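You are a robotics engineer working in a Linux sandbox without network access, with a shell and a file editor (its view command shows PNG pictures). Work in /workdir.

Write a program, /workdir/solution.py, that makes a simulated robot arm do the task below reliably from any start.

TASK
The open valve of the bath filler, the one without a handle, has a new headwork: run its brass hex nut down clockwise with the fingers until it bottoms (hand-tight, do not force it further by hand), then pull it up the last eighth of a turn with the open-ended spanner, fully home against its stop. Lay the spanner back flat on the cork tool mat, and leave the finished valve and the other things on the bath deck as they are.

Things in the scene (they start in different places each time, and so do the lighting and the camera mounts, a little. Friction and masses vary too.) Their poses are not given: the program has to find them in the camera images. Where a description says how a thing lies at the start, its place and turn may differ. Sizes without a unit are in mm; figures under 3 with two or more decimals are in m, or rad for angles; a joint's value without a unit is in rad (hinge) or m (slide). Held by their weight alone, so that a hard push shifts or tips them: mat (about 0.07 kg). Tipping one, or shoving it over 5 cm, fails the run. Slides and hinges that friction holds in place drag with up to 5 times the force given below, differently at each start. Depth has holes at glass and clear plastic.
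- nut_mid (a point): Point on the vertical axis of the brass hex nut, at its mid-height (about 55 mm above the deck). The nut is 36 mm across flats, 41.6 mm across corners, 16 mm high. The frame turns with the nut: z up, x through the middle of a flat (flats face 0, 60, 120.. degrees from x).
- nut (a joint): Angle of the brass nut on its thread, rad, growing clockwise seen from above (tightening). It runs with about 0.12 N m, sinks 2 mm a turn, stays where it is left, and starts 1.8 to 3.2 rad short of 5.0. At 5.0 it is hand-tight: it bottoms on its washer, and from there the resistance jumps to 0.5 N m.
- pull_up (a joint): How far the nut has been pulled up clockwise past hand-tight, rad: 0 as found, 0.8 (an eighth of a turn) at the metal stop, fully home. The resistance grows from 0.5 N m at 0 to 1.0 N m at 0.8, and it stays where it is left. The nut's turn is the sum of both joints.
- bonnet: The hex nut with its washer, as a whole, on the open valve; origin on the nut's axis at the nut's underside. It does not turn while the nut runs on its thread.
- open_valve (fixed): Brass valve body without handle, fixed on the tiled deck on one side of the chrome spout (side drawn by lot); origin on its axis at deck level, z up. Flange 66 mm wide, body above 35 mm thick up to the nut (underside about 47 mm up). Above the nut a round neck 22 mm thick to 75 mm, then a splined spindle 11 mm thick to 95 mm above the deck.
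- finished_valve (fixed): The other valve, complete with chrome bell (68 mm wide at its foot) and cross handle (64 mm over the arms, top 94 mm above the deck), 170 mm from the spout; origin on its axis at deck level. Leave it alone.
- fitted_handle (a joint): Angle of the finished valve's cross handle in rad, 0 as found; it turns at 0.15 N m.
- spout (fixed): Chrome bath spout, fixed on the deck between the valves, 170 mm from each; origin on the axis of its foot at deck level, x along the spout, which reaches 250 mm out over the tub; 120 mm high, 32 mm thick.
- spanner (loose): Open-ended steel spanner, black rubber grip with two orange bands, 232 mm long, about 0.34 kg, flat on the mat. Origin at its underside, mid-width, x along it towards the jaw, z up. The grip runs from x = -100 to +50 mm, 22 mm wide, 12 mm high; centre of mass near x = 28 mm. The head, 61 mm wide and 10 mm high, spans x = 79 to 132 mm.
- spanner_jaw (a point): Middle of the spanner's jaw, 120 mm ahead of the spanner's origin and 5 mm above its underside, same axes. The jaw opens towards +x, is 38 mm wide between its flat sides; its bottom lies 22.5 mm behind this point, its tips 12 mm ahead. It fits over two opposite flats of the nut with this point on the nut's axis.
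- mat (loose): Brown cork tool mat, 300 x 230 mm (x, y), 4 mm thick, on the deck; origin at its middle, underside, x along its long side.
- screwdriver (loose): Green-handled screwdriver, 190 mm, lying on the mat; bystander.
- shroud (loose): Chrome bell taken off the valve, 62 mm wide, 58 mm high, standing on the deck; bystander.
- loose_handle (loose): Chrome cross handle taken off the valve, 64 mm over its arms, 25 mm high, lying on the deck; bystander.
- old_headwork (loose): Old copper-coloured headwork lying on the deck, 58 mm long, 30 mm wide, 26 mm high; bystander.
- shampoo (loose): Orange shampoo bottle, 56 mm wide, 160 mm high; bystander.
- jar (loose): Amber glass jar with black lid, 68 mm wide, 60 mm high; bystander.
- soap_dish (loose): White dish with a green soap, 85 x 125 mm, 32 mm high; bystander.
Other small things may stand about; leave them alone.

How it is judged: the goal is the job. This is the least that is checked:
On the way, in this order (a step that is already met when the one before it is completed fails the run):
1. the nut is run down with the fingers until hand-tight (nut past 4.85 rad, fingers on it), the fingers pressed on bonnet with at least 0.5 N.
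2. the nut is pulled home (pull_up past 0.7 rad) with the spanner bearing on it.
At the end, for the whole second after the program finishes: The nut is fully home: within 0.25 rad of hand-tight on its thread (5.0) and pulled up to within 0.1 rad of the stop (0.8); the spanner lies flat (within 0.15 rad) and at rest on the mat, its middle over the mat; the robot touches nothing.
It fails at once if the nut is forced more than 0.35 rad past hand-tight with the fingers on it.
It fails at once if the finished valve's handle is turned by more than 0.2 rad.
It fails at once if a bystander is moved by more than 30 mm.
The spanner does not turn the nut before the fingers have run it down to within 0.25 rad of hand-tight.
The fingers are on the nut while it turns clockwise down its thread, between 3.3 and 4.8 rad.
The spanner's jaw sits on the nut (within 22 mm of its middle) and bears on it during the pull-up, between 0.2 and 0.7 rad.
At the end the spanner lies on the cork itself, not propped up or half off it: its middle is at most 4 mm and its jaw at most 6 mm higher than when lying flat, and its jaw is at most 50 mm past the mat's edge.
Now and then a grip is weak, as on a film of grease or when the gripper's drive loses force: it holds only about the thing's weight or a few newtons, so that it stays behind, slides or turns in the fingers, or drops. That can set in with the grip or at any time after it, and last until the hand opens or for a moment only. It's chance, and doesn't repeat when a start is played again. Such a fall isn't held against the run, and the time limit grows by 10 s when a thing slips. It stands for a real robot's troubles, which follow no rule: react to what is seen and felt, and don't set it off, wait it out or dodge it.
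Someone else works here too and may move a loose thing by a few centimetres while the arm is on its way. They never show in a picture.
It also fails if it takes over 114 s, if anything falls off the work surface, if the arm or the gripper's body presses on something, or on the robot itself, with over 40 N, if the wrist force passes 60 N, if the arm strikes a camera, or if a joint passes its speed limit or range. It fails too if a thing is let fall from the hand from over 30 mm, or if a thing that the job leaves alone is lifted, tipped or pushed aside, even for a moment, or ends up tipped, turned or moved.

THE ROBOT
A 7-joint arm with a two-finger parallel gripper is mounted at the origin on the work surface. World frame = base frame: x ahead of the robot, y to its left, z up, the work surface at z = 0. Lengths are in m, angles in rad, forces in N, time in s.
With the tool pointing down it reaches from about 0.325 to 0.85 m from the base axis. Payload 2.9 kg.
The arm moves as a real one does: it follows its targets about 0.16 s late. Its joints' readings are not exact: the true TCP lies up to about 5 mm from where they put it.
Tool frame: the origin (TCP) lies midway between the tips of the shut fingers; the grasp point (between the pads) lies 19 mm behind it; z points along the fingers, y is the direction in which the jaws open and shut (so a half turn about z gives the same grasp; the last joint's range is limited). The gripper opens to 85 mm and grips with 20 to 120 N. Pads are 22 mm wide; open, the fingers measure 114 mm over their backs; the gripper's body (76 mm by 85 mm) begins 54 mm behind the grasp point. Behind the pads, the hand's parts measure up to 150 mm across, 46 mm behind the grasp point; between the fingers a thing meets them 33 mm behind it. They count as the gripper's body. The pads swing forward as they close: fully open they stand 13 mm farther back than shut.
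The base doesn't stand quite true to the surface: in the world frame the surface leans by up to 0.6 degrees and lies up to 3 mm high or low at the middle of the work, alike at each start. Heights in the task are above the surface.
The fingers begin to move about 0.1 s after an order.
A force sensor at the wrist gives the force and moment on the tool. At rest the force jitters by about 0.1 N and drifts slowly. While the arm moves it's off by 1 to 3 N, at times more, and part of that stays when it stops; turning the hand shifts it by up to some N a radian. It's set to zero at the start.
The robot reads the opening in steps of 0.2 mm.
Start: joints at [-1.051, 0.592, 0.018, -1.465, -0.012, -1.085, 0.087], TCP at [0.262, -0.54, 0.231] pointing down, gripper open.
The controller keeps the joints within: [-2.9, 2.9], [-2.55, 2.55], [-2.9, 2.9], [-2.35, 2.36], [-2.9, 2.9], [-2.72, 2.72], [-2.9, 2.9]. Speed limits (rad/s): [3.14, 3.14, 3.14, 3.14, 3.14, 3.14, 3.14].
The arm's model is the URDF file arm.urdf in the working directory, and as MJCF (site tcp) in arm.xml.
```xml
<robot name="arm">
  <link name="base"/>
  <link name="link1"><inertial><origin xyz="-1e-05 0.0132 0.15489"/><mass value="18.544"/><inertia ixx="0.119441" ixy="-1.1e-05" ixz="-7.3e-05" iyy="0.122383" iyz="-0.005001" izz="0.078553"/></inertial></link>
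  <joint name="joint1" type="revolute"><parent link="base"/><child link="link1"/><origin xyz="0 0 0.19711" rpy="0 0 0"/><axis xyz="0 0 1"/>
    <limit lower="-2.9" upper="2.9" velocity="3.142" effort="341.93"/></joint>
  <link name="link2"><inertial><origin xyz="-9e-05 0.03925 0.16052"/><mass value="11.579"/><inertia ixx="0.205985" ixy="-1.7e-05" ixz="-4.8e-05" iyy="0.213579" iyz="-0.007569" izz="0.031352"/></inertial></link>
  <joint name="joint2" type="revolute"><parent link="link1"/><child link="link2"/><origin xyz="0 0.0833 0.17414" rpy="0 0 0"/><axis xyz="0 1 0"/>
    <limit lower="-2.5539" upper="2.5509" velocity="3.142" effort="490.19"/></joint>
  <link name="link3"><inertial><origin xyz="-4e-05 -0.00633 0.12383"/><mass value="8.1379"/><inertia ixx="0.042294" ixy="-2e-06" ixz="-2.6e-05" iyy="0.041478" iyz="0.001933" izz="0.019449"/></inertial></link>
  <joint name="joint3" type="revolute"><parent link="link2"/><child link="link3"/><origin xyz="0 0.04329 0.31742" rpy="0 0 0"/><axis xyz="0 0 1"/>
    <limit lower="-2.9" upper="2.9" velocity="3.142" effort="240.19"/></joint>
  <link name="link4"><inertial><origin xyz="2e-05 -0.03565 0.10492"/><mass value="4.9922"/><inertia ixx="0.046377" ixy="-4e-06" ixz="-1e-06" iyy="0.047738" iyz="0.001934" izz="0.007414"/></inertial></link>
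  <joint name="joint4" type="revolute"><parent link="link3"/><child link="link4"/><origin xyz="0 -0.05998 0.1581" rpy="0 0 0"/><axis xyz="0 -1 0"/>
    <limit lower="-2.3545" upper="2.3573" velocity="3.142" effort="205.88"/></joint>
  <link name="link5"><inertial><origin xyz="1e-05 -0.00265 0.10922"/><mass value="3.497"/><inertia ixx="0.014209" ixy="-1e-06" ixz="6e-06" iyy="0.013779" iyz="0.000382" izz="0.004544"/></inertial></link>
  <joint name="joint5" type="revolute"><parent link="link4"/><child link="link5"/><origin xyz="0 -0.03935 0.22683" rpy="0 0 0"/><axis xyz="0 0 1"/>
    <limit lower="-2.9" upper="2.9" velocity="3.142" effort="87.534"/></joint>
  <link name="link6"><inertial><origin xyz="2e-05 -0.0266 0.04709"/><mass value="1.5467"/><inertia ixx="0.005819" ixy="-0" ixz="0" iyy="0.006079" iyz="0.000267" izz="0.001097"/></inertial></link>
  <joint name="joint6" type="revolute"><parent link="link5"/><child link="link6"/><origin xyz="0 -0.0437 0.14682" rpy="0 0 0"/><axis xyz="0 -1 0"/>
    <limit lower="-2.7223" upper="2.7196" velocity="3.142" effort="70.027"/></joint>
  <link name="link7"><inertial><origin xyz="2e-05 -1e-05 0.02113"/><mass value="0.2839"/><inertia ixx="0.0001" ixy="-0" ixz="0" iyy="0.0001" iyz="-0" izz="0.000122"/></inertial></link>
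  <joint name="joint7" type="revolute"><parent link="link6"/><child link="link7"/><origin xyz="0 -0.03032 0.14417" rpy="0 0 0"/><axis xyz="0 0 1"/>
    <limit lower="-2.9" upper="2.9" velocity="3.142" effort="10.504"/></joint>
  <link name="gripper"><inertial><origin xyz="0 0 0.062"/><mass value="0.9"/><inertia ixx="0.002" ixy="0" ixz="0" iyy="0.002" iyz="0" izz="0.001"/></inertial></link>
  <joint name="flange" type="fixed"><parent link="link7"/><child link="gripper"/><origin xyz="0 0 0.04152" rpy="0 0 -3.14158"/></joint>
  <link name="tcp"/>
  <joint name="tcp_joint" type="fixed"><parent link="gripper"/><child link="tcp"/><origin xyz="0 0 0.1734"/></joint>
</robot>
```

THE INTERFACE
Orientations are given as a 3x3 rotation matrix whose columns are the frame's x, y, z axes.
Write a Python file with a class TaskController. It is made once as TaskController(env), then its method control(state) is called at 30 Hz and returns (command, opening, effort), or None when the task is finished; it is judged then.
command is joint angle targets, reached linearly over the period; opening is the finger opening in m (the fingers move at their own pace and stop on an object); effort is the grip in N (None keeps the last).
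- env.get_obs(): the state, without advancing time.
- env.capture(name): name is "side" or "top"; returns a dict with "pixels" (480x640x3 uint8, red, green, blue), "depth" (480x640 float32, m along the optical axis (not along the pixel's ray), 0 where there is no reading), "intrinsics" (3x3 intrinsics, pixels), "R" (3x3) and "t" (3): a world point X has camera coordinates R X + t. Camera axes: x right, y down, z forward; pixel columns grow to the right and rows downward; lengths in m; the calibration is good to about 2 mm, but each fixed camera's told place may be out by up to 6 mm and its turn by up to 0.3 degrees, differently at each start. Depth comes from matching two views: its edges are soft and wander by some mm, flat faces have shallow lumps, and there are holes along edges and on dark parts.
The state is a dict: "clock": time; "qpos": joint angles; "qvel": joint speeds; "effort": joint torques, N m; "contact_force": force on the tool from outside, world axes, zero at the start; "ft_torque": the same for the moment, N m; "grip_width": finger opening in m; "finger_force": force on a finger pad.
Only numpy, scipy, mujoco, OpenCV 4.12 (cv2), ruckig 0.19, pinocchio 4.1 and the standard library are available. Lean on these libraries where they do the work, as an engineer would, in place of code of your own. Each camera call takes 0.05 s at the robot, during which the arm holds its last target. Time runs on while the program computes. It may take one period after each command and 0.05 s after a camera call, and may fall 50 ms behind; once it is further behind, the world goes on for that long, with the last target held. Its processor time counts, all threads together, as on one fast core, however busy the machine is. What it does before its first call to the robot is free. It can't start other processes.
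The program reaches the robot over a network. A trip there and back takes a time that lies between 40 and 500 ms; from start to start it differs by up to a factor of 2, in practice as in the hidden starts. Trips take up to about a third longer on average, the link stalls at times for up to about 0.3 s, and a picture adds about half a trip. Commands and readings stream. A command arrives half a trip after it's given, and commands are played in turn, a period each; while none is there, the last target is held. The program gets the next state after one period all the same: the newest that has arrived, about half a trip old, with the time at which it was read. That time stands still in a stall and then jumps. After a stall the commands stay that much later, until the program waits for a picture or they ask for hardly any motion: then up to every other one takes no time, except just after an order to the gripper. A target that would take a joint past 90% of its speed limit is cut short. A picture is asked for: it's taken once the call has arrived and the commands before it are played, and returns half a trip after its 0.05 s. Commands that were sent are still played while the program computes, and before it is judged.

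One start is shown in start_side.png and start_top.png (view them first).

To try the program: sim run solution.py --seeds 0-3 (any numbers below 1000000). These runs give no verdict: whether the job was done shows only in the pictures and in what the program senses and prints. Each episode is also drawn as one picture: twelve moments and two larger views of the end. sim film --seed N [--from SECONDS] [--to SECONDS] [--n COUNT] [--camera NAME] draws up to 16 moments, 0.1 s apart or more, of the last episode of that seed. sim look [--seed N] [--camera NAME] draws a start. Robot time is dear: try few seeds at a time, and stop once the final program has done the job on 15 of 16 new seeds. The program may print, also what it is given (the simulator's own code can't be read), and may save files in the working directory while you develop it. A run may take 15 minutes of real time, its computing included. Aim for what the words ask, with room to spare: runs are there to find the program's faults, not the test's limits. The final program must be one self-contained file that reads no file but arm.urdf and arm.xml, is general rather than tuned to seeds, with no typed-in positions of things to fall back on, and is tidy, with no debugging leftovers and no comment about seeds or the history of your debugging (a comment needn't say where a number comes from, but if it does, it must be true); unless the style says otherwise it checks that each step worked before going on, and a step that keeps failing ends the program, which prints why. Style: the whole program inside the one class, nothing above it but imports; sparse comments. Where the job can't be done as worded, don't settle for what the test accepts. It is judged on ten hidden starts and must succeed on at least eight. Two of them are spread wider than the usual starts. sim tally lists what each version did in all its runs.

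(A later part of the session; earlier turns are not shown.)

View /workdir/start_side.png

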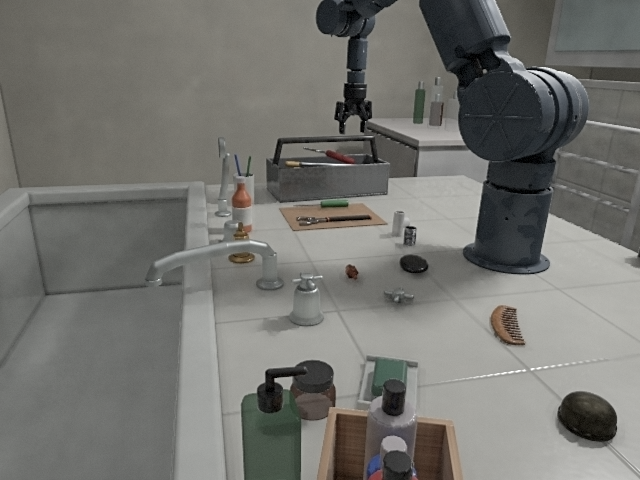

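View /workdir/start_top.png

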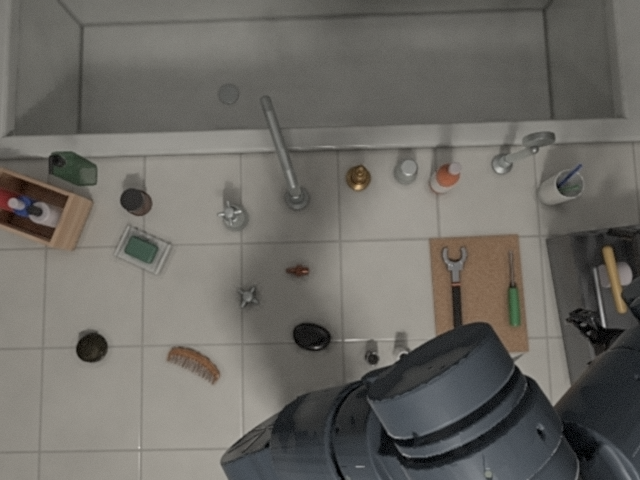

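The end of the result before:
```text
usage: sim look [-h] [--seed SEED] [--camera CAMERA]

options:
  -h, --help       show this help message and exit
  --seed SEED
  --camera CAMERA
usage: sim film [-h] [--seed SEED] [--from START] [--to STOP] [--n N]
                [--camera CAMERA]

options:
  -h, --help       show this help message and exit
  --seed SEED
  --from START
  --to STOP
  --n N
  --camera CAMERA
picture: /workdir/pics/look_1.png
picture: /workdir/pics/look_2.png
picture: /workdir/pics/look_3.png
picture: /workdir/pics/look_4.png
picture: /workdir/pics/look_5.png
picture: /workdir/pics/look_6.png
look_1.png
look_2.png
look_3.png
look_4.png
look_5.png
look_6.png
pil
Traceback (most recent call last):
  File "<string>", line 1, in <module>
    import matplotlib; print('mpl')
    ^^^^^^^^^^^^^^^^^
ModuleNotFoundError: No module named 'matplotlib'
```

```bash
cd /workdir; python -c "
import cv2,numpy as np
im=[cv2.imread(f'pics/look_{i}.png') for i in range(1,7)]
print(im[0].shape)
cv2.imwrite('m.png',np.vstack([np.hstack(im[i:i+2]) for i in (0,2,4)]))"
```

View /workdir/m.png

```text
(480, 640, 3)
```

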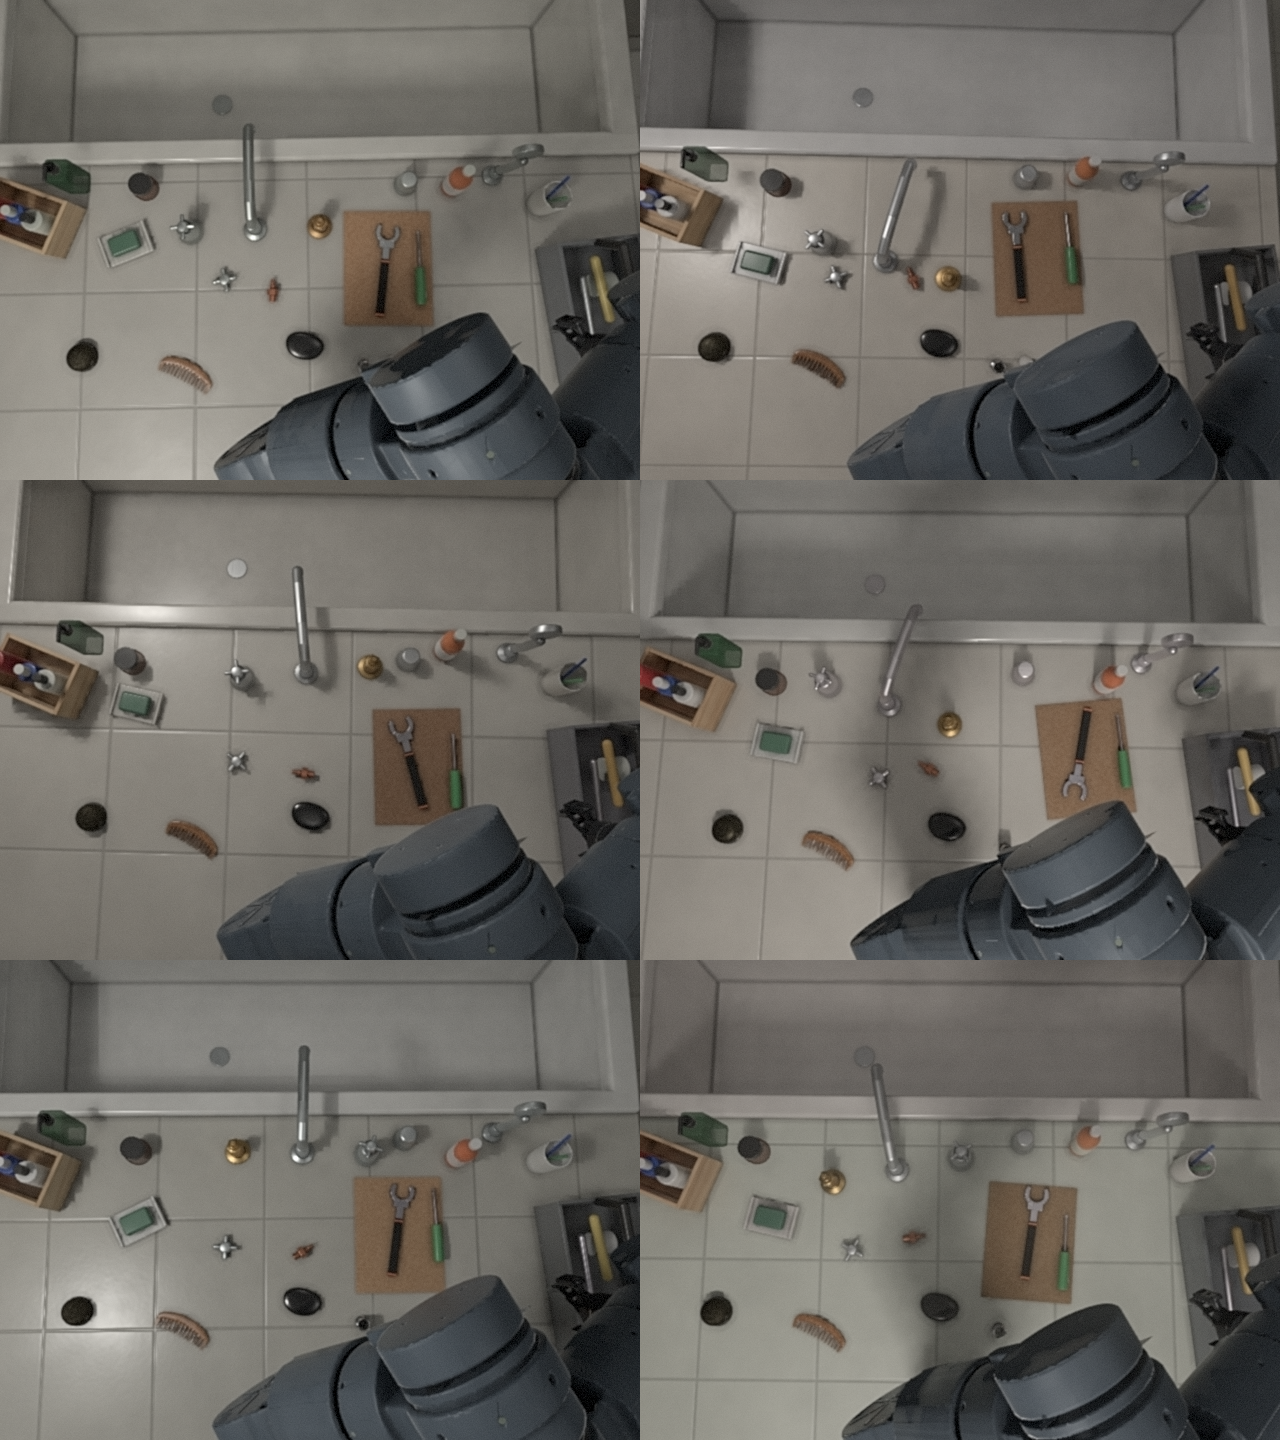

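```bash
cd /workdir; mkdir -p data; cat > probe.py <<'E'
import numpy as np, pickle, time
class TaskController:
    def __init__(s, env):
        s.env=env; s.g=s.run(); s.log=[]; s.caps=[]
    def cap(s):
        for n in ('top','side'):
            t=s.env.get_obs()['clock']; s.caps.append((n,s.env.capture(n))); print(n,t,s.env.get_obs()['clock'])
    def run(s):
        q=np.array(s.st['qpos']); print(s.st)
        s.cap()
        for i in range(45):
            u=min(1,i/30); c=q.copy(); c[0]-=0.45*(3*u*u-2*u**3); s.c=c
            yield c,0.085,40
        for i in range(15): yield c,0.085,40
        s.cap(); s.cap()
        for i in range(40): yield c,0.0,40
        pickle.dump((s.caps,s.log),open(f'data/p_{int(time.time()*10)}.pkl','wb'))
    def control(s,st):
        s.st=st
        r=next(s.g,None); s.log.append((st,r)); return r
E
sim run probe.py --seeds 0-5; ls data
```

```text
seed 0: ran (6.26 s)
  peaks (forces smoothed over 0.04 s; joint_speed as a share of its limit): {'wrist_N': 2.12, 'joint_speed': 0.21}
  printed:
    {'clock': 0.0, 'qpos': array([-1.05137443,  0.60212528,  0.0200699 , -1.47149144, -0.01046025,
           -1.0849061 ,  0.08720905]), 'qvel': array([-0.01021296, -0.00374721, -0.00950724,  0.0030784 , -0.00176299,
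            0.00174287, -0.00027018]), 'effort': array([-4.93559980e-01, -8.18332425e+01, -7.23457726e+00,  2.24988963e+01,
           -1.77966456e+00, -1.21849462e-01,  4.93638225e-03]), 'contact_force': array([0., 0., 0.]), 'ft_torque': array([-0.00412517, -0.00266831, -0.00620491]), 'finger_force': 0.0, 'grip_width': 0.085405}
    top 0.0 0.1833
    side 0.1833 0.425
    top 2.4333 2.6917
    side 2.6917 2.95
    top 2.95 3.2083
    side 3.2083 3.4667
seed 1: ran (6.27 s)
  peaks (forces smoothed over 0.04 s; joint_speed as a share of its limit): {'wrist_N': 1.89, 'joint_speed': 0.21}
  printed:
    {'clock': 0.0, 'qpos': array([-1.05136875,  0.60213049,  0.02006197, -1.4714971 , -0.01045865,
           -1.08489106,  0.08719781]), 'qvel': array([-1.00392353e-02, -3.30600500e-03, -7.24065487e-03,  4.10614777e-03,
           -1.61386274e-03,  8.41098048e-04,  7.01803936e-05]), 'effort': array([-4.92857119e-01, -8.18280125e+01, -7.23206303e+00,  2.25051220e+01,
           -1.77500578e+00, -1.19840794e-01,  4.85449523e-03]), 'contact_force': array([0., 0., 0.]), 'ft_torque': array([ 0.00612307, -0.0140093 ,  0.00414479]), 'finger_force': 0.0, 'grip_width': 0.085405}
    top 0.0 0.1833
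    side 0.1833 0.4083
    top 2.4333 2.7167
    side 2.7167 2.975
    top 2.975 3.2167
    side 3.2167 3.475
seed 2: ran (6.67 s)
  peaks (forces smoothed over 0.04 s; joint_speed as a share of its limit): {'wrist_N': 2.04, 'joint_speed': 0.21}
  printed:
    {'clock': 0.0, 'qpos': array([-1.0513611 ,  0.60213069,  0.02006563, -1.47149197, -0.01046483,
           -1.0848865 ,  0.0872016 ]), 'qvel': array([-0.00828437, -0.002832  , -0.00781139,  0.0022123 , -0.00176052,
            0.00023492, -0.00029705]), 'effort': array([-4.93654330e-01, -8.18328130e+01, -7.23987961e+00,  2.24988393e+01,
           -1.77823175e+00, -1.21494513e-01, -7.20640068e-04]), 'contact_force': array([0., 0., 0.]), 'ft_torque': array([ 0.00154207,  0.0080451 , -0.00438166]), 'finger_force': 0.0, 'grip_width': 0.085405}
    top 0.0 0.2667
    side 0.2667 0.575
    top 2.5667 2.8833
    side 2.8833 3.2167
    top 3.2167 3.5417
    side 3.5417 3.85
seed 3: ran (7.37 s)
  peaks (forces smoothed over 0.04 s; joint_speed as a share of its limit): {'wrist_N': 2.02, 'joint_speed': 0.21}
  printed:
    {'clock': 0.0, 'qpos': array([-1.05136661,  0.60212966,  0.02005995, -1.47149261, -0.010451  ,
           -1.08489406,  0.08720339]), 'qvel': array([-0.0089045 , -0.00259753, -0.00875779,  0.0024889 , -0.00233609,
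           -0.00078353, -0.00045198]), 'effort': array([-4.88344563e-01, -8.18305797e+01, -7.23714911e+00,  2.24940630e+01,
           -1.77836772e+00, -1.18458916e-01,  5.94600903e-03]), 'contact_force': array([0., 0., 0.]), 'ft_torque': array([-0.00407517, -0.00566522, -0.0086631 ]), 'finger_force': 0.0, 'grip_width': 0.085405}
    top 0.0 0.3
    side 0.3 0.7083
    top 2.7417 3.1583
    side 3.1583 3.6
    top 3.6 3.9833
    side 3.9833 4.4667
seed 4: ran (7.34 s)
  peaks (forces smoothed over 0.04 s; joint_speed as a share of its limit): {'wrist_N': 1.67, 'joint_speed': 0.21}
  printed:
    {'clock': 0.0, 'qpos': array([-1.05136741,  0.60213073,  0.02006402, -1.47148806, -0.01045746,
           -1.08489444,  0.08719106]), 'qvel': array([-0.00936843, -0.00378275, -0.00906875,  0.00335858, -0.00188045,
           -0.00029865, -0.00045506]), 'effort': array([-4.91777470e-01, -8.18370457e+01, -7.23906030e+00,  2.24997984e+01,
           -1.78074690e+00, -1.14609385e-01, -1.98759581e-03]), 'contact_force': array([0., 0., 0.]), 'ft_torque': array([ 0.016091  , -0.01155723,  0.01727989]), 'finger_force': 0.0, 'grip_width': 0.085405}
    top 0.0 0.3167
    side 0.3167 0.6833
    top 2.7083 3.15
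    side 3.15 3.5417
    top 3.5417 3.9583
    side 3.9583 4.4417
seed 5: ran (7.16 s)
  peaks (forces smoothed over 0.04 s; joint_speed as a share of its limit): {'wrist_N': 2.01, 'joint_speed': 0.21}
  printed:
    {'clock': 0.0, 'qpos': array([-1.05136618,  0.6021247 ,  0.02006254, -1.47150128, -0.01045638,
           -1.08490159,  0.08718934]), 'qvel': array([-0.00960765, -0.00430828, -0.00816208,  0.00305988, -0.00181243,
           -0.00155904, -0.00114386]), 'effort': array([-4.89596070e-01, -8.18383159e+01, -7.23426697e+00,  2.24916557e+01,
           -1.78169065e+00, -1.22793363e-01,  7.07064747e-03]), 'contact_force': array([0., 0., 0.]), 'ft_torque': array([-0.00135987,  0.00363995,  0.00583488]), 'finger_force': 0.0, 'grip_width': 0.085405}
    top 0.0 0.45
    side 0.45 0.8083
    top 2.8083 3.2083
    side 3.2083 3.5417
    top 3.5417 3.9167
    side 3.9167 4.3083
seed 0 drawn, picture: /workdir/pics/film_6_0.png
seed 1 drawn, picture: /workdir/pics/film_6_1.png
seed 2 drawn, picture: /workdir/pics/film_6_2.png
seed 3 drawn, picture: /workdir/pics/film_6_3.png
seed 4 drawn, picture: /workdir/pics/film_6_4.png
seed 5 drawn, picture: /workdir/pics/film_6_5.png
6 run
p_17992201524.pkl
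p_17992201532.pkl
p_17992201563.pkl
p_17992201565.pkl
p_17992201676.pkl
p_17992201679.pkl
```

```bash
cd /workdir; cat > a.py <<'E'
import pickle,glob,numpy as np,cv2
np.set_printoptions(precision=4,suppress=True,linewidth=170)
fs=sorted(glob.glob('data/p_*'))
for f in fs:
    caps,log=pickle.load(open(f,'rb'))
    for n,c in caps[:2]: print(n,-c['R'].T@c['t'],c['R'][2],c['intrinsics'][0])
caps,log=pickle.load(open(fs[0],'rb'))
for s,r in log[::2]:
    if r: print(f"{s['clock']:.3f}",r[0][0].round(4),s['qpos'],s['contact_force'].round(2),s['ft_torque'].round(3),round(s['grip_width'],4),round(s['finger_force'],1))
c=caps[2][1]
def cloud(c):
    v,u=np.mgrid[:480,:640];K=c['intrinsics'];d=c['depth']
    P=np.stack([(u-K[0,2])/K[0,0]*d,(v-K[1,2])/K[1,1]*d,d],-1)
    return (P-c['t'])@c['R']
rows=[]
for c in (caps[2][1],caps[3][1]):
    z=cloud(c)[...,2]
    h=cv2.applyColorMap(np.clip((z+.01)/.12*255,0,255).astype('u1'),cv2.COLORMAP_TURBO);h[c['depth']==0]=0
    rows.append(np.hstack([c['pixels'][...,::-1],h]))
cv2.imwrite('m.png',np.vstack(rows))
E
python a.py
```

View /workdir/m.png

```text
top [ 0.3492 -0.0179  1.2265] [ 0.1278  0.0029 -0.9918] [470.377    0.     315.2292]
side [0.7571 1.0288 0.4885] [-0.2232 -0.9054 -0.361 ] [485.0593   0.     320.6904]
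top [ 0.3606 -0.0009  1.2319] [ 0.1233 -0.0224 -0.9921] [470.377    0.     315.2292]
side [0.7533 1.0327 0.5102] [-0.2    -0.9046 -0.3764] [485.0593   0.     320.6904]
top [ 0.3668 -0.0284  1.2055] [ 0.1185 -0.0006 -0.9929] [470.377    0.     315.2292]
side [0.7576 1.0145 0.4741] [-0.2203 -0.9097 -0.3521] [485.0593   0.     320.6904]
top [ 0.3736 -0.0177  1.2329] [ 0.0931  0.0123 -0.9956] [470.377    0.     315.2292]
side [0.7372 1.0384 0.4747] [-0.2151 -0.919  -0.3303] [485.0593   0.     320.6904]
top [ 0.3502 -0.031   1.2299] [ 0.1305  0.018  -0.9913] [470.377    0.     315.2292]
side [0.7727 1.0016 0.5031] [-0.2514 -0.8959 -0.3661] [485.0593   0.     320.6904]
top [ 0.3592 -0.006   1.2177] [ 0.1139 -0.0166 -0.9934] [470.377    0.     315.2292]
side [0.7401 1.0255 0.4938] [-0.2135 -0.9128 -0.3482] [485.0593   0.     320.6904]
0.000 -1.0514 [-1.0514  0.6021  0.0201 -1.4715 -0.0105 -1.0849  0.0872] [0. 0. 0.] [ 0.006 -0.014  0.004] 0.0854 0.0
0.500 -1.0571 [-1.0512  0.6018  0.0201 -1.4713 -0.0105 -1.0849  0.0872] [0.35 0.08 0.6 ] [-0.007 -0.011  0.012] 0.0854 0.0
0.550 -1.0732 [-1.0514  0.6018  0.02   -1.4713 -0.0105 -1.0849  0.0872] [0.02 0.06 0.72] [-0.011 -0.007  0.001] 0.0854 0.0
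0.633 -1.0982 [-1.0513  0.6017  0.02   -1.4713 -0.0105 -1.0849  0.0872] [0.04 0.09 0.32] [-0.006 -0.001 -0.01 ] 0.0854 0.0
0.708 -1.1303 [-1.0513  0.6018  0.02   -1.4713 -0.0105 -1.0849  0.0872] [0.1  0.01 0.18] [-0.003 -0.006  0.007] 0.0851 0.0
0.767 -1.168 [-1.0517  0.6017  0.0202 -1.4713 -0.0105 -1.0849  0.0872] [0.46 0.33 0.46] [-0.009 -0.038  0.001] 0.0849 0.0
0.833 -1.2098 [-1.0565  0.6016  0.0211 -1.4712 -0.0102 -1.0848  0.0872] [1.73 0.83 0.58] [ 0.053 -0.176  0.008] 0.0849 0.0
0.908 -1.2539 [-1.0748  0.6016  0.0208 -1.4712 -0.0103 -1.0848  0.0872] [ 1.37  1.07 -0.13] [ 0.039 -0.115 -0.006] 0.0849 0.0
0.958 -1.2988 [-1.0935  0.6017  0.0205 -1.4712 -0.0104 -1.0848  0.0872] [ 1.73  0.19 -0.06] [ 0.002 -0.073 -0.009] 0.0849 0.0
1.033 -1.343 [-1.1284  0.6017  0.0205 -1.4712 -0.0104 -1.0848  0.0872] [ 0.4  -0.52  1.21] [ 0.002 -0.072  0.008] 0.0849 0.0
1.108 -1.3847 [-1.17    0.6018  0.0204 -1.4712 -0.0104 -1.0848  0.0872] [-0.08  0.16  0.12] [-0.018 -0.06  -0.001] 0.0849 0.0
1.150 -1.4224 [-1.1954  0.6018  0.0203 -1.4712 -0.0104 -1.0848  0.0872] [-0.52 -0.84 -0.66] [-0.014 -0.05  -0.   ] 0.0849 0.0
1.233 -1.4546 [-1.2493  0.6019  0.0201 -1.4712 -0.0105 -1.0848  0.0872] [-0.23 -0.22  0.42] [-0.035 -0.028 -0.011] 0.0849 0.0
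1.308 -1.4795 [-1.2992  0.6019  0.02   -1.4712 -0.0105 -1.0848  0.0872] [-0.69 -0.31  1.6 ] [-0.036  0.011 -0.   ] 0.0849 0.0
1.367 -1.4956 [-1.3374  0.6019  0.0199 -1.4712 -0.0106 -1.0848  0.0872] [-0.   -0.27  1.24] [-0.045  0.026  0.007] 0.0849 0.0
1.433 -1.5014 [-1.3788  0.6019  0.0197 -1.4712 -0.0106 -1.0848  0.0872] [ 0.87  0.28 -0.7 ] [-0.041  0.051 -0.011] 0.0849 0.0
1.467 -1.5014 [-1.3982  0.6019  0.0196 -1.4712 -0.0106 -1.0848  0.0872] [-0.75  0.1  -0.35] [-0.032  0.066 -0.014] 0.0849 0.0
1.558 -1.5014 [-1.445   0.6019  0.0194 -1.4712 -0.0107 -1.0849  0.0872] [-2.06 -0.54  0.5 ] [-0.026  0.081  0.003] 0.0849 0.0
1.633 -1.5014 [-1.4738  0.6019  0.0193 -1.4713 -0.0107 -1.0849  0.0872] [-2.39  0.14 -0.05] [-0.018  0.11   0.008] 0.0849 0.0
1.708 -1.5014 [-1.4916  0.6019  0.0191 -1.4713 -0.0107 -1.0849  0.0872] [-2.55 -0.65  0.04] [-0.     0.163 -0.023] 0.0849 0.0
1.767 -1.5014 [-1.4974  0.6019  0.0195 -1.4713 -0.0106 -1.0849  0.0872] [-1.76 -0.33  0.46] [-0.017  0.077 -0.008] 0.0849 0.0
1.833 -1.5014 [-1.499   0.6018  0.0199 -1.4713 -0.0105 -1.0849  0.0872] [-0.86 -0.56  0.31] [-0.016  0.007 -0.003] 0.0849 0.0
1.900 -1.5014 [-1.4991  0.6017  0.02   -1.4713 -0.0105 -1.0849  0.0872] [-0.54 -0.46  0.42] [-0.012  0.013 -0.005] 0.0849 0.0
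1.975 -1.5014 [-1.4991  0.6018  0.02   -1.4713 -0.0105 -1.0849  0.0872] [-0.67 -0.6   0.34] [-0.027 -0.004 -0.023] 0.0849 0.0
2.033 -1.5014 [-1.4991  0.6017  0.02   -1.4713 -0.0105 -1.0849  0.0872] [-0.61 -0.42  0.45] [-0.005  0.01  -0.015] 0.0849 0.0
2.100 -1.5014 [-1.4991  0.6017  0.02   -1.4713 -0.0105 -1.0849  0.0872] [-0.68 -0.41  0.76] [-0.024 -0.004  0.004] 0.0849 0.0
2.167 -1.5014 [-1.4992  0.6017  0.0201 -1.4713 -0.0105 -1.0849  0.0872] [-0.43 -0.34  0.37] [-0.005 -0.03  -0.012] 0.0849 0.0
2.233 -1.5014 [-1.5001  0.6017  0.02   -1.4713 -0.0105 -1.0849  0.0872] [-0.37 -0.48  0.33] [-0.015  0.002 -0.001] 0.0849 0.0
2.308 -1.5014 [-1.501   0.6018  0.0199 -1.4713 -0.0105 -1.0849  0.0872] [-0.7  -0.29  0.54] [-0.014  0.003 -0.016] 0.0849 0.0
2.367 -1.5014 [-1.5012  0.6017  0.02   -1.4713 -0.0105 -1.0849  0.0872] [-0.47 -0.48  0.28] [-0.01  -0.002 -0.002] 0.0849 0.0
2.433 -1.5014 [-1.5014  0.6017  0.02   -1.4713 -0.0105 -1.0849  0.0872] [-0.92 -0.45  0.38] [-0.02  -0.007 -0.011] 0.0849 0.0
3.542 -1.5014 [-1.5015  0.6035  0.02   -1.4713 -0.0105 -1.0849  0.0872] [-0.89 -0.43  0.21] [-0.014  0.001 -0.015] 0.0849 0.0
3.608 -1.5014 [-1.5015  0.6035  0.02   -1.4713 -0.0105 -1.0849  0.0872] [-0.88 -0.31  0.49] [-0.011 -0.007 -0.006] 0.0849 0.0
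3.675 -1.5014 [-1.5015  0.6035  0.02   -1.4713 -0.0105 -1.0849  0.0872] [-0.8  -0.56  0.55] [-0.021  0.011 -0.004] 0.0849 0.0
3.733 -1.5014 [-1.5015  0.6035  0.02   -1.4713 -0.0105 -1.0849  0.0872] [-0.98 -0.46  0.31] [-0.014  0.008 -0.004] 0.0835 0.0
3.808 -1.5014 [-1.5015  0.6035  0.02   -1.4713 -0.0105 -1.0849  0.0872] [-1.   -0.36  0.26] [-0.009  0.014 -0.01 ] 0.0739 0.0
3.883 -1.5014 [-1.5015  0.6035  0.02   -1.4713 -0.0105 -1.0849  0.0872] [-0.57 -0.39  0.41] [-0.014 -0.014 -0.003] 0.0634 0.0
3.942 -1.5014 [-1.5015  0.6035  0.02   -1.4713 -0.0105 -1.0849  0.0872] [-0.74 -0.37  0.4 ] [-0.016  0.001 -0.025] 0.0549 0.0
4.008 -1.5014 [-1.5015  0.6035  0.02   -1.4713 -0.0105 -1.0849  0.0872] [-0.86 -0.14  0.32] [-0.006  0.001 -0.025] 0.0448 0.0
4.075 -1.5014 [-1.5015  0.6035  0.02   -1.4713 -0.0105 -1.0849  0.0872] [-0.76 -0.41  0.24] [-0.035 -0.003 -0.012] 0.0343 0.0
4.142 -1.5014 [-1.5015  0.6035  0.02   -1.4713 -0.0105 -1.0849  0.0872] [-0.82 -0.22  0.45] [-0.02   0.022  0.006] 0.0237 0.0
4.208 -1.5014 [-1.5015  0.6035  0.02   -1.4713 -0.0105 -1.0849  0.0872] [-0.76 -0.42  0.3 ] [-0.01   0.023  0.005] 0.0132 0.0
4.275 -1.5014 [-1.5015  0.6035  0.02   -1.4713 -0.0105 -1.0849  0.0872] [-0.89 -0.36  0.21] [-0.012  0.009 -0.008] 0.0029 0.0
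4.342 -1.5014 [-1.5015  0.6035  0.02   -1.4713 -0.0105 -1.0849  0.0872] [-0.75 -0.42  0.31] [-0.002  0.011 -0.018] 0.0 0.0
4.408 -1.5014 [-1.5015  0.6035  0.02   -1.4713 -0.0105 -1.0849  0.0872] [-0.89 -0.45  0.61] [-0.027  0.006 -0.   ] 0.0 0.0
4.458 -1.5014 [-1.5015  0.6035  0.02   -1.4713 -0.0105 -1.0849  0.0872] [-0.91 -0.49  0.6 ] [-0.008 -0.007 -0.013] 0.0 0.0
4.542 -1.5014 [-1.5015  0.6035  0.02   -1.4713 -0.0105 -1.0849  0.0872] [-0.96 -0.34  0.31] [-0.008  0.001 -0.01 ] 0.0 0.0
4.592 -1.5014 [-1.5015  0.6035  0.02   -1.4713 -0.0105 -1.0849  0.0872] [-0.83 -0.31  0.18] [-0.035  0.002 -0.012] 0.0 0.0
4.675 -1.5014 [-1.5015  0.6035  0.02   -1.4713 -0.0105 -1.0849  0.0872] [-0.9  -0.49  0.31] [-0.015 -0.006 -0.004] 0.0 0.0
4.742 -1.5014 [-1.5015  0.6035  0.02   -1.4713 -0.0105 -1.0849  0.0872] [-0.62 -0.5   0.37] [ 0.003 -0.001 -0.012] 0.0 0.0
```

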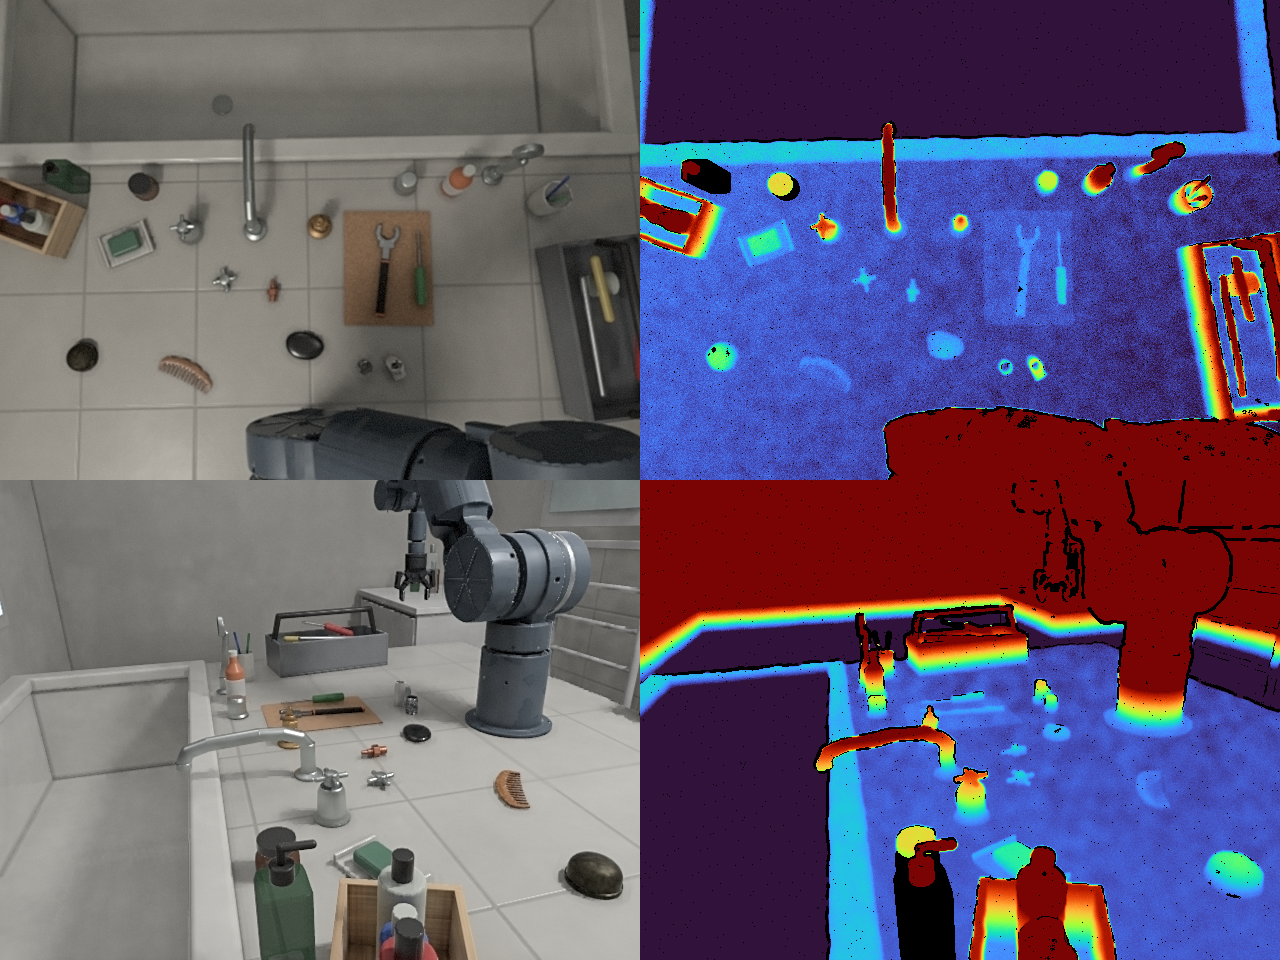

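```bash
cd /workdir; cat > a.py <<'E'
import pickle,glob,numpy as np,cv2
np.set_printoptions(precision=4,suppress=True,linewidth=170)
fs=sorted(glob.glob('data/p_*'))
def cloud(c):
    v,u=np.mgrid[:480,:640];K=c['intrinsics'];d=c['depth']
    P=np.stack([(u-K[0,2])/K[0,0]*d,(v-K[1,2])/K[1,1]*d,d],-1)
    return (P-c['t'])@c['R']
rows=[]
for f in fs:
    caps,log=pickle.load(open(f,'rb'))
    for n,c in caps[2:]:
        P=cloud(c); m=(c['depth']>0)&(abs(P[...,2])<.02)&(P[...,0]>.2)&(P[...,0]<.68)&(abs(P[...,1])<.5)
        Q=P[m]; A=np.c_[Q[:,0]-.5,Q[:,1],np.ones(len(Q))]; k=np.ones(len(Q),bool)
        for t in (.01,.005,.004,.003):
            w=np.linalg.lstsq(A[k],Q[k,2],rcond=None)[0]; r=Q[:,2]-A@w; k=abs(r)<t
        print(n,w,r[abs(r)<.006].std())
    c=caps[2][1]
    z=cloud(c)[...,2]
    h=cv2.applyColorMap(np.clip((z+.01)/.11*255,0,255).astype('u1'),cv2.COLORMAP_TURBO);h[c['depth']==0]=0
    hsv=cv2.cvtColor(c['pixels'],cv2.COLOR_RGB2HSV)
    m=(z>.03)&(z<.11)&(hsv[...,0]>13)&(hsv[...,0]<28)&(hsv[...,1]>100); m[:,500:]=0;m[:,:100]=0;m[330:]=0
    v,u=[int(np.median(a)) for a in np.nonzero(m)]
    Z=lambda a,k:cv2.resize(a,None,fx=k,fy=k,interpolation=cv2.INTER_NEAREST)
    m=(z<.02)&(hsv[...,0]>5)&(hsv[...,0]<20)&(hsv[...,1]>90);m[:,:330]=0
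    v2,u2=[int(np.median(a)) for a in np.nonzero(m)]
    s=np.s_[v-20:v+20,u-20:u+20]; s2=np.s_[v2-60:v2+60,u2-60:u2+60]
    h2=cv2.applyColorMap(np.clip((z+.005)/.03*255,0,255).astype('u1'),cv2.COLORMAP_TURBO)
    rows.append(np.hstack([Z(c['pixels'][s][...,::-1],6),Z(h[s],6),Z(c['pixels'][s2][...,::-1],2),Z(h2[s2],2)]))
cv2.imwrite('m.png',np.vstack(rows))
E
python a.py
```

View /workdir/m.png

View /workdir/pics/film_6_0.png

```text
top [0.0049 0.0066 0.0004] 0.0026012235978917515
side [ 0.0052 -0.0001  0.0023] 0.0017657674433096758
top [0.0047 0.0066 0.0003] 0.0026104858721850356
side [0.0058 0.0011 0.002 ] 0.0017689155869690678
top [0.01   0.0019 0.0073] 0.00259747100344254
side [ 0.0116  0.0025 -0.0023] 0.0016214744115240606
top [0.0105 0.0018 0.0075] 0.002598313728227714
side [ 0.0112  0.0028 -0.0024] 0.0016838072767910287
top [0.0041 0.0018 0.0035] 0.002566939464734132
side [ 0.001   0.0033 -0.0014] 0.0016380532270908869
top [0.0036 0.002  0.0035] 0.0025530912465999522
side [ 0.0006  0.0027 -0.0011] 0.0016286454031113776
top [ 0.0045 -0.0023  0.0045] 0.002600939535407709
side [ 0.006  -0.0049  0.0071] 0.001658928340891961
top [ 0.004  -0.0023  0.0044] 0.002601497426979321
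side [ 0.0067 -0.0047  0.007 ] 0.0016882539758481785
top [ 0.0038 -0.0001  0.0004] 0.0026164284407294114
side [ 0.0031  0.0032 -0.0029] 0.0017523255815535756
top [ 0.0041 -0.0002  0.0004] 0.0025960366755744795
side [ 0.003   0.0032 -0.0029] 0.0017832620662882577
top [0.0054 0.0015 0.0016] 0.0025884216896893534
side [0.0059 0.0026 0.0024] 0.001754916661963318
top [0.0059 0.0017 0.0016] 0.0025779672845891834
side [0.0062 0.0022 0.0025] 0.001784679843672779
```

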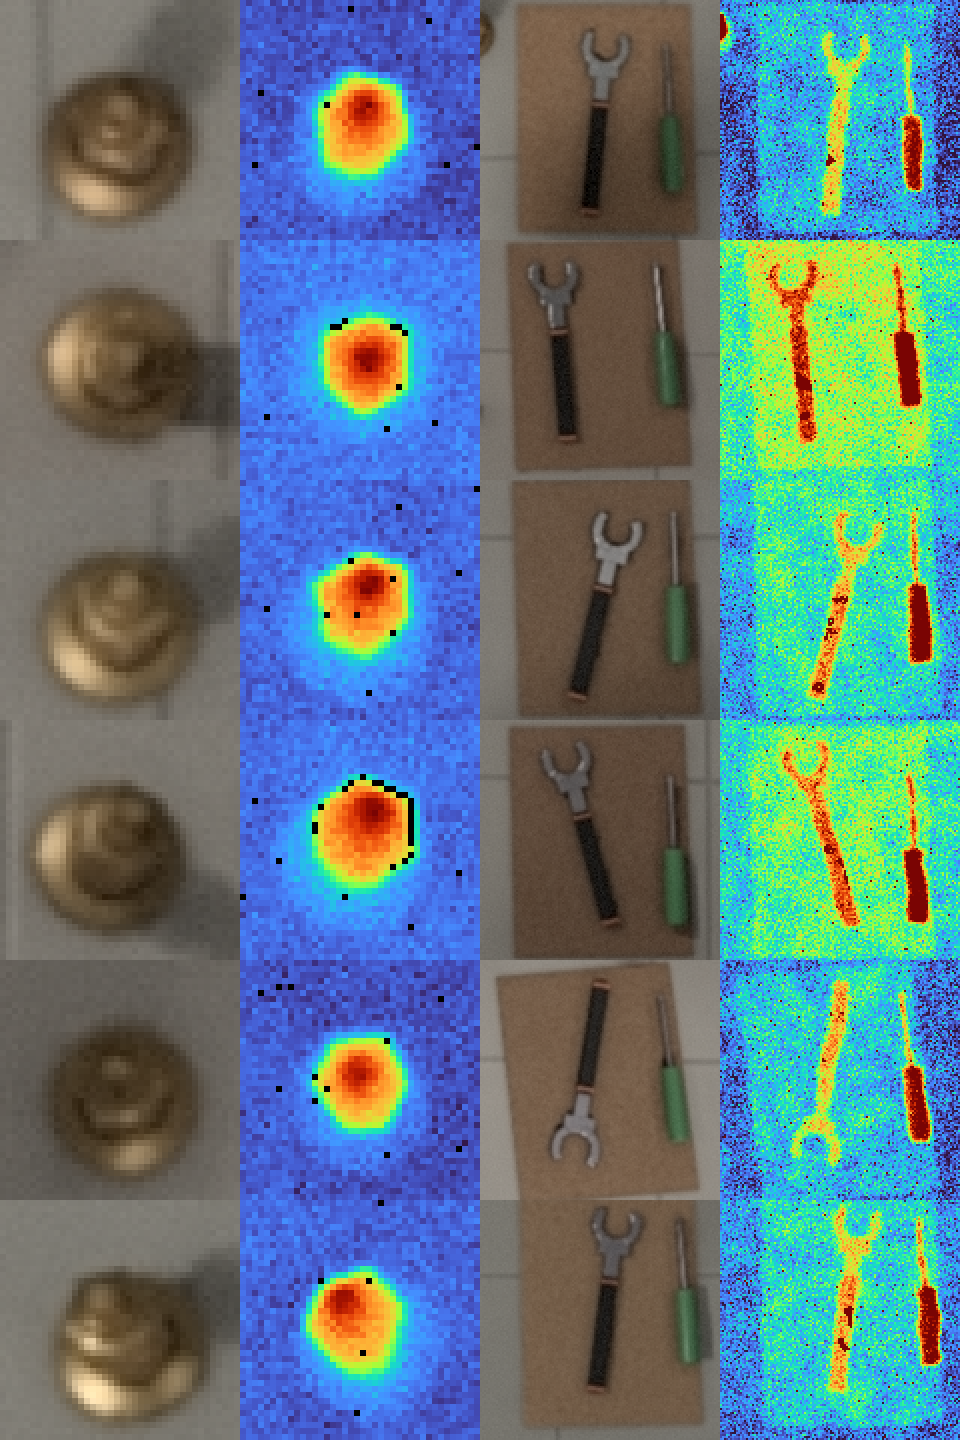

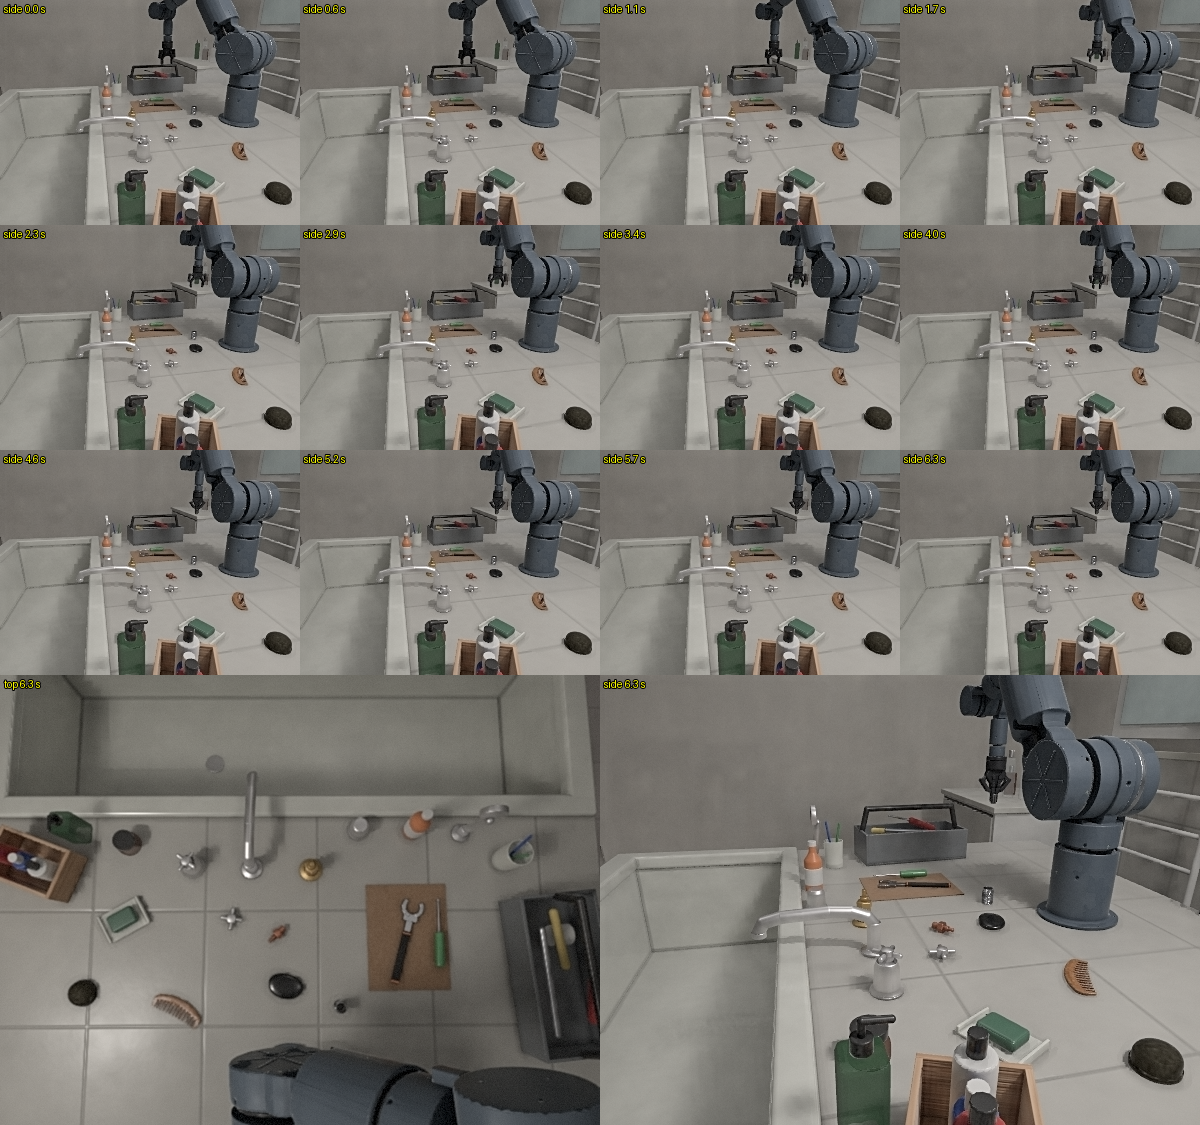

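```bash
cd /workdir; cat > core.py <<'E'
import cv2
import mujoco
import numpy as np
from ruckig import InputParameter, Ruckig, Trajectory
from scipy import ndimage, optimize
from scipy.spatial.transform import Rotation


class TaskController:
    DT = 1 / 30
    def __init__(self, env):
        cv2.setNumThreads(1)
        self.env = env
        self.model = mujoco.MjModel.from_xml_path("arm.xml")
        self.data = mujoco.MjData(self.model)
        self.opening, self.effort = 0.085, 40.0
        self.plane = None
        self.steps = self.run()

    def control(self, state):
        self.state = state
        self.force = np.array(state["contact_force"]); self.torque=np.array(state["ft_torque"])
        self.here = self.pose_of(state["qpos"])
        try: next(self.steps)
        except StopIteration: return None
        return self.q.copy(), self.opening, self.effort

    def fk(self, q):
        self.data.qpos[:] = q
        mujoco.mj_kinematics(self.model, self.data)
        return self.data.site_xpos[0].copy(), self.data.site_xmat[0].reshape(3, 3).copy()

    def pose_of(self, q):
        p, R = self.fk(q)
        yaw, near = np.arctan2(R[1, 0], R[0, 0]), q[0] - q[6]
        return np.r_[p, near + self.wrap(yaw - near)]

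    @staticmethod
    def wrap(a, period=2 * np.pi):
        return (a + period / 2) % period - period / 2

    def ik(self, pose, q):
        q = q.copy()
        c, s = np.cos(pose[3]), np.sin(pose[3])
        goal = np.array([[c, s, 0], [s, -c, 0], [0, 0, -1]])
        J, free = np.zeros((6, 7)), [0, 1, 3, 4, 5, 6]
        for _ in range(20):
            p, R = self.fk(q)
            err = np.r_[pose[:3] - p, Rotation.from_matrix(goal @ R.T).as_rotvec()]
            if np.abs(err).max() < 1e-5:
                break
            mujoco.mj_comPos(self.model, self.data)
            mujoco.mj_jacSite(self.model, self.data, J[:3], J[3:], 0)
            q[free] += np.clip(np.linalg.solve(J[:, free], err), -0.4, 0.4)
        return q

    def aim(self, pose):
        self.pose = np.array(pose, float)
        self.q = self.ik(self.pose, self.q)

    def move(self, goal, speed=0.4, turn=1.8):
        inp, path = InputParameter(2), Trajectory(2)
        start = self.pose.copy(); d = np.array(goal) - start
        L=np.linalg.norm(d[:3])
        inp.current_position=[0,0]; inp.target_position=[L,d[3]]
        inp.max_velocity=[speed,turn]; inp.max_acceleration=[1.0,4]; inp.max_jerk=[6,25]
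        Ruckig(2).calculate(inp,path)
        for t in np.arange(self.DT, path.duration+self.DT, self.DT):
            s,a=path.at_time(min(t,path.duration))[0]
            self.aim(start+np.r_[d[:3]*s/max(L,1e-9),a]); yield

    def wait(self,t):
        for _ in range(round(t/self.DT)): yield

    def look(self):
        shot = self.env.capture("top")
        K, depth = shot["intrinsics"], shot["depth"]
        v, u = np.indices(depth.shape)
        rays = np.dstack([(u - K[0, 2]) / K[0, 0], (v - K[1, 2]) / K[1, 1], np.ones(depth.shape)])
        pts = (rays * depth[..., None] - shot["t"]) @ shot["R"]
        if self.plane is None:
            deck = pts[::3, ::3][(depth[::3, ::3] > 0) & (abs(pts[::3, ::3, 2]) < 0.025)]
            A, keep = np.c_[deck[:, :2], np.ones(len(deck))], np.ones(len(deck), bool)
            for tol in (0.012, 0.007, 0.005, 0.004, 0.004):
                self.plane = np.linalg.lstsq(A[keep], deck[keep, 2], rcond=None)[0]
                keep = abs(A @ self.plane - deck[:, 2]) < tol
        height = pts[..., 2] - pts[..., :2] @ self.plane[:2] - self.plane[2]
        shot.update(xy=pts[..., :2], height=np.where(depth > 0, height, np.nan).astype(np.float32))
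        return shot

    def sample(self, shot, image, xy, z):
        pts = np.dstack([xy, xy @ self.plane[:2] + self.plane[2] + z])
        uv = (pts @ shot["R"].T + shot["t"]) @ shot["intrinsics"].T
        return cv2.remap(image, (uv[..., :2] / uv[..., 2:]).astype(np.float32), None, cv2.INTER_LINEAR)

    @staticmethod
    def grid(centre, half, step):
        a = np.arange(-round(half / step), round(half / step) + 1) * step
        return np.dstack(np.meshgrid(a, a, indexing="ij")) + centre

    def find_nut(self, shot):
        h = shot["height"]
        hue, sat, _ = cv2.split(cv2.cvtColor(shot["pixels"], cv2.COLOR_RGB2HSV))
        brass = ((hue > 11) & (hue < 32) & (sat > 70)).astype(np.float32)
        filled = np.where(np.isnan(h), 0.035, h).astype(np.float32)
        labels, n = ndimage.label(ndimage.binary_opening((h > 0.04) & (h < 0.11) & (brass > 0)))
        best = (0.55, None)
        for i, box in enumerate(ndimage.find_objects(labels), 1):
            inside = labels[box] == i
            if not 50 < inside.sum() < 500:
                continue
            c = shot["xy"][box][inside].mean(0)
            g = self.grid(c, 0.045, 0.002)
            r = np.linalg.norm(g - c, axis=2)
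            hh = self.sample(shot, filled, g, 0.06)
            score = (self.sample(shot, brass, g, 0.03)[r < 0.024].mean() * (hh[r < 0.014] > 0.05).mean()
                     * (hh[(r > 0.028) & (r < 0.04)] < 0.035).mean())
            if score > best[0]:
                best = (score, c)
        c = best[1]
        if c is None: return None
        for _ in range(3):
            g = self.grid(c, 0.03, 0.001)
            d = (g - c) @ [1, 1j]
            solid = np.clip((self.sample(shot, filled, g, 0.058) - 0.028) / 0.024, 0, 1) * (abs(d) < 0.028)
            c = (g * solid[..., None]).sum((0, 1)) / solid.sum()
        ring = solid * (abs(d) > 0.013)
        h6=(ring * np.exp(6j * np.angle(d))).sum()
        self.dbg=(best[0],abs(h6),solid.sum())
        return c, np.angle(h6) / 6 + np.pi / 6
E
cat > a.py <<'E'
import pickle,glob,numpy as np,cv2,time
from core import *
np.set_printoptions(precision=4,suppress=True,linewidth=170)
class Env:
    def capture(s,n): return dict(s.c)
TaskController.run=lambda s:None
for f in sorted(glob.glob('data/p_*')):
    caps,log=pickle.load(open(f,'rb'))
    for i in (0,2,4):
        e=Env();e.c=caps[i][1];T=TaskController(e);t=time.time();r=T.find_nut(T.look());print(r,T.dbg,time.time()-t)
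q=log[0][0]['qpos'];print(T.fk(q),T.pose_of(q))
E
python a.py
```

```text
(array([ 0.5678, -0.0269]), np.float64(0.77607751975024)) (np.float64(1.0), np.float64(42.0170118401592), np.float32(1193.769)) 0.04168081283569336
(array([ 0.5662, -0.0275]), np.float64(0.7505051165269924)) (np.float64(1.0), np.float64(41.840689160648964), np.float32(1166.4368)) 0.028174400329589844
(array([ 0.5669, -0.027 ]), np.float64(0.7697209843743592)) (np.float64(1.0), np.float64(42.63285678589311), np.float32(1123.9341)) 0.028296947479248047
(array([ 0.4327, -0.0119]), np.float64(0.49212437056901165)) (np.float64(1.0), np.float64(39.01043157439564), np.float32(1078.7701)) 0.03367757797241211
(array([ 0.4321, -0.0118]), np.float64(0.5108729506969034)) (np.float64(1.0), np.float64(32.737913785008885), np.float32(1008.0737)) 0.026689767837524414
(array([ 0.4335, -0.0121]), np.float64(0.4813446403360374)) (np.float64(1.0), np.float64(44.08369395329054), np.float32(994.34424)) 0.024246692657470703
(array([ 0.5977, -0.0625]), np.float64(0.6945194162561914)) (np.float64(1.0), np.float64(52.703072660418066), np.float32(1074.6016)) 0.03108668327331543
(array([ 0.597 , -0.0617]), np.float64(0.6738729971802774)) (np.float64(0.9931972789115646), np.float64(49.39593730552631), np.float32(1112.8696)) 0.02415013313293457
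(array([ 0.5974, -0.062 ]), np.float64(0.6680173478039427)) (np.float64(1.0), np.float64(49.65413770821136), np.float32(1138.4172)) 0.024353981018066406
(array([ 0.6561, -0.1443]), np.float64(0.6406919417283096)) (np.float64(0.993103448275862), np.float64(43.11966253156333), np.float32(1364.4072)) 0.02489495277404785
(array([ 0.655 , -0.1432]), np.float64(0.6001711645848344)) (np.float64(1.0), np.float64(49.876191901379805), np.float32(1363.7432)) 0.02565741539001465
(array([ 0.6549, -0.1431]), np.float64(0.625963459094194)) (np.float64(0.993103448275862), np.float64(45.60447110973415), np.float32(1318.3584)) 0.026272296905517578
(array([0.5238, 0.0055]), np.float64(0.07736249618991453)) (np.float64(1.0), np.float64(35.08398926892468), np.float32(1034.3109)) 0.023136138916015625
(array([0.5239, 0.0069]), np.float64(0.03143683304098516)) (np.float64(1.0), np.float64(34.47348588423469), np.float32(1050.3324)) 0.024997472763061523
(array([0.5248, 0.0069]), np.float64(0.05074468868797022)) (np.float64(1.0), np.float64(35.863911824013975), np.float32(1044.4545)) 0.024544239044189453
(array([0.6514, 0.1735]), np.float64(0.24028322440479627)) (np.float64(0.9989767074584961), np.float64(35.30226848088279), np.float32(1177.6239)) 0.022454023361206055
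(array([0.6511, 0.1738]), np.float64(0.20879171819600328)) (np.float64(0.993103448275862), np.float64(27.503857898744887), np.float32(1142.293)) 0.028264760971069336
(array([0.652 , 0.1738]), np.float64(0.24479729843178327)) (np.float64(1.0), np.float64(37.58032776957655), np.float32(1212.614)) 0.023827791213989258
(array([ 0.2613, -0.5347,  0.2228]), array([[ 0.4383, -0.8988, -0.0068],
       [-0.8986, -0.4384,  0.0155],
       [-0.0169, -0.0007, -0.9999]])) [ 0.2613 -0.5347  0.2228 -1.117 ]
```

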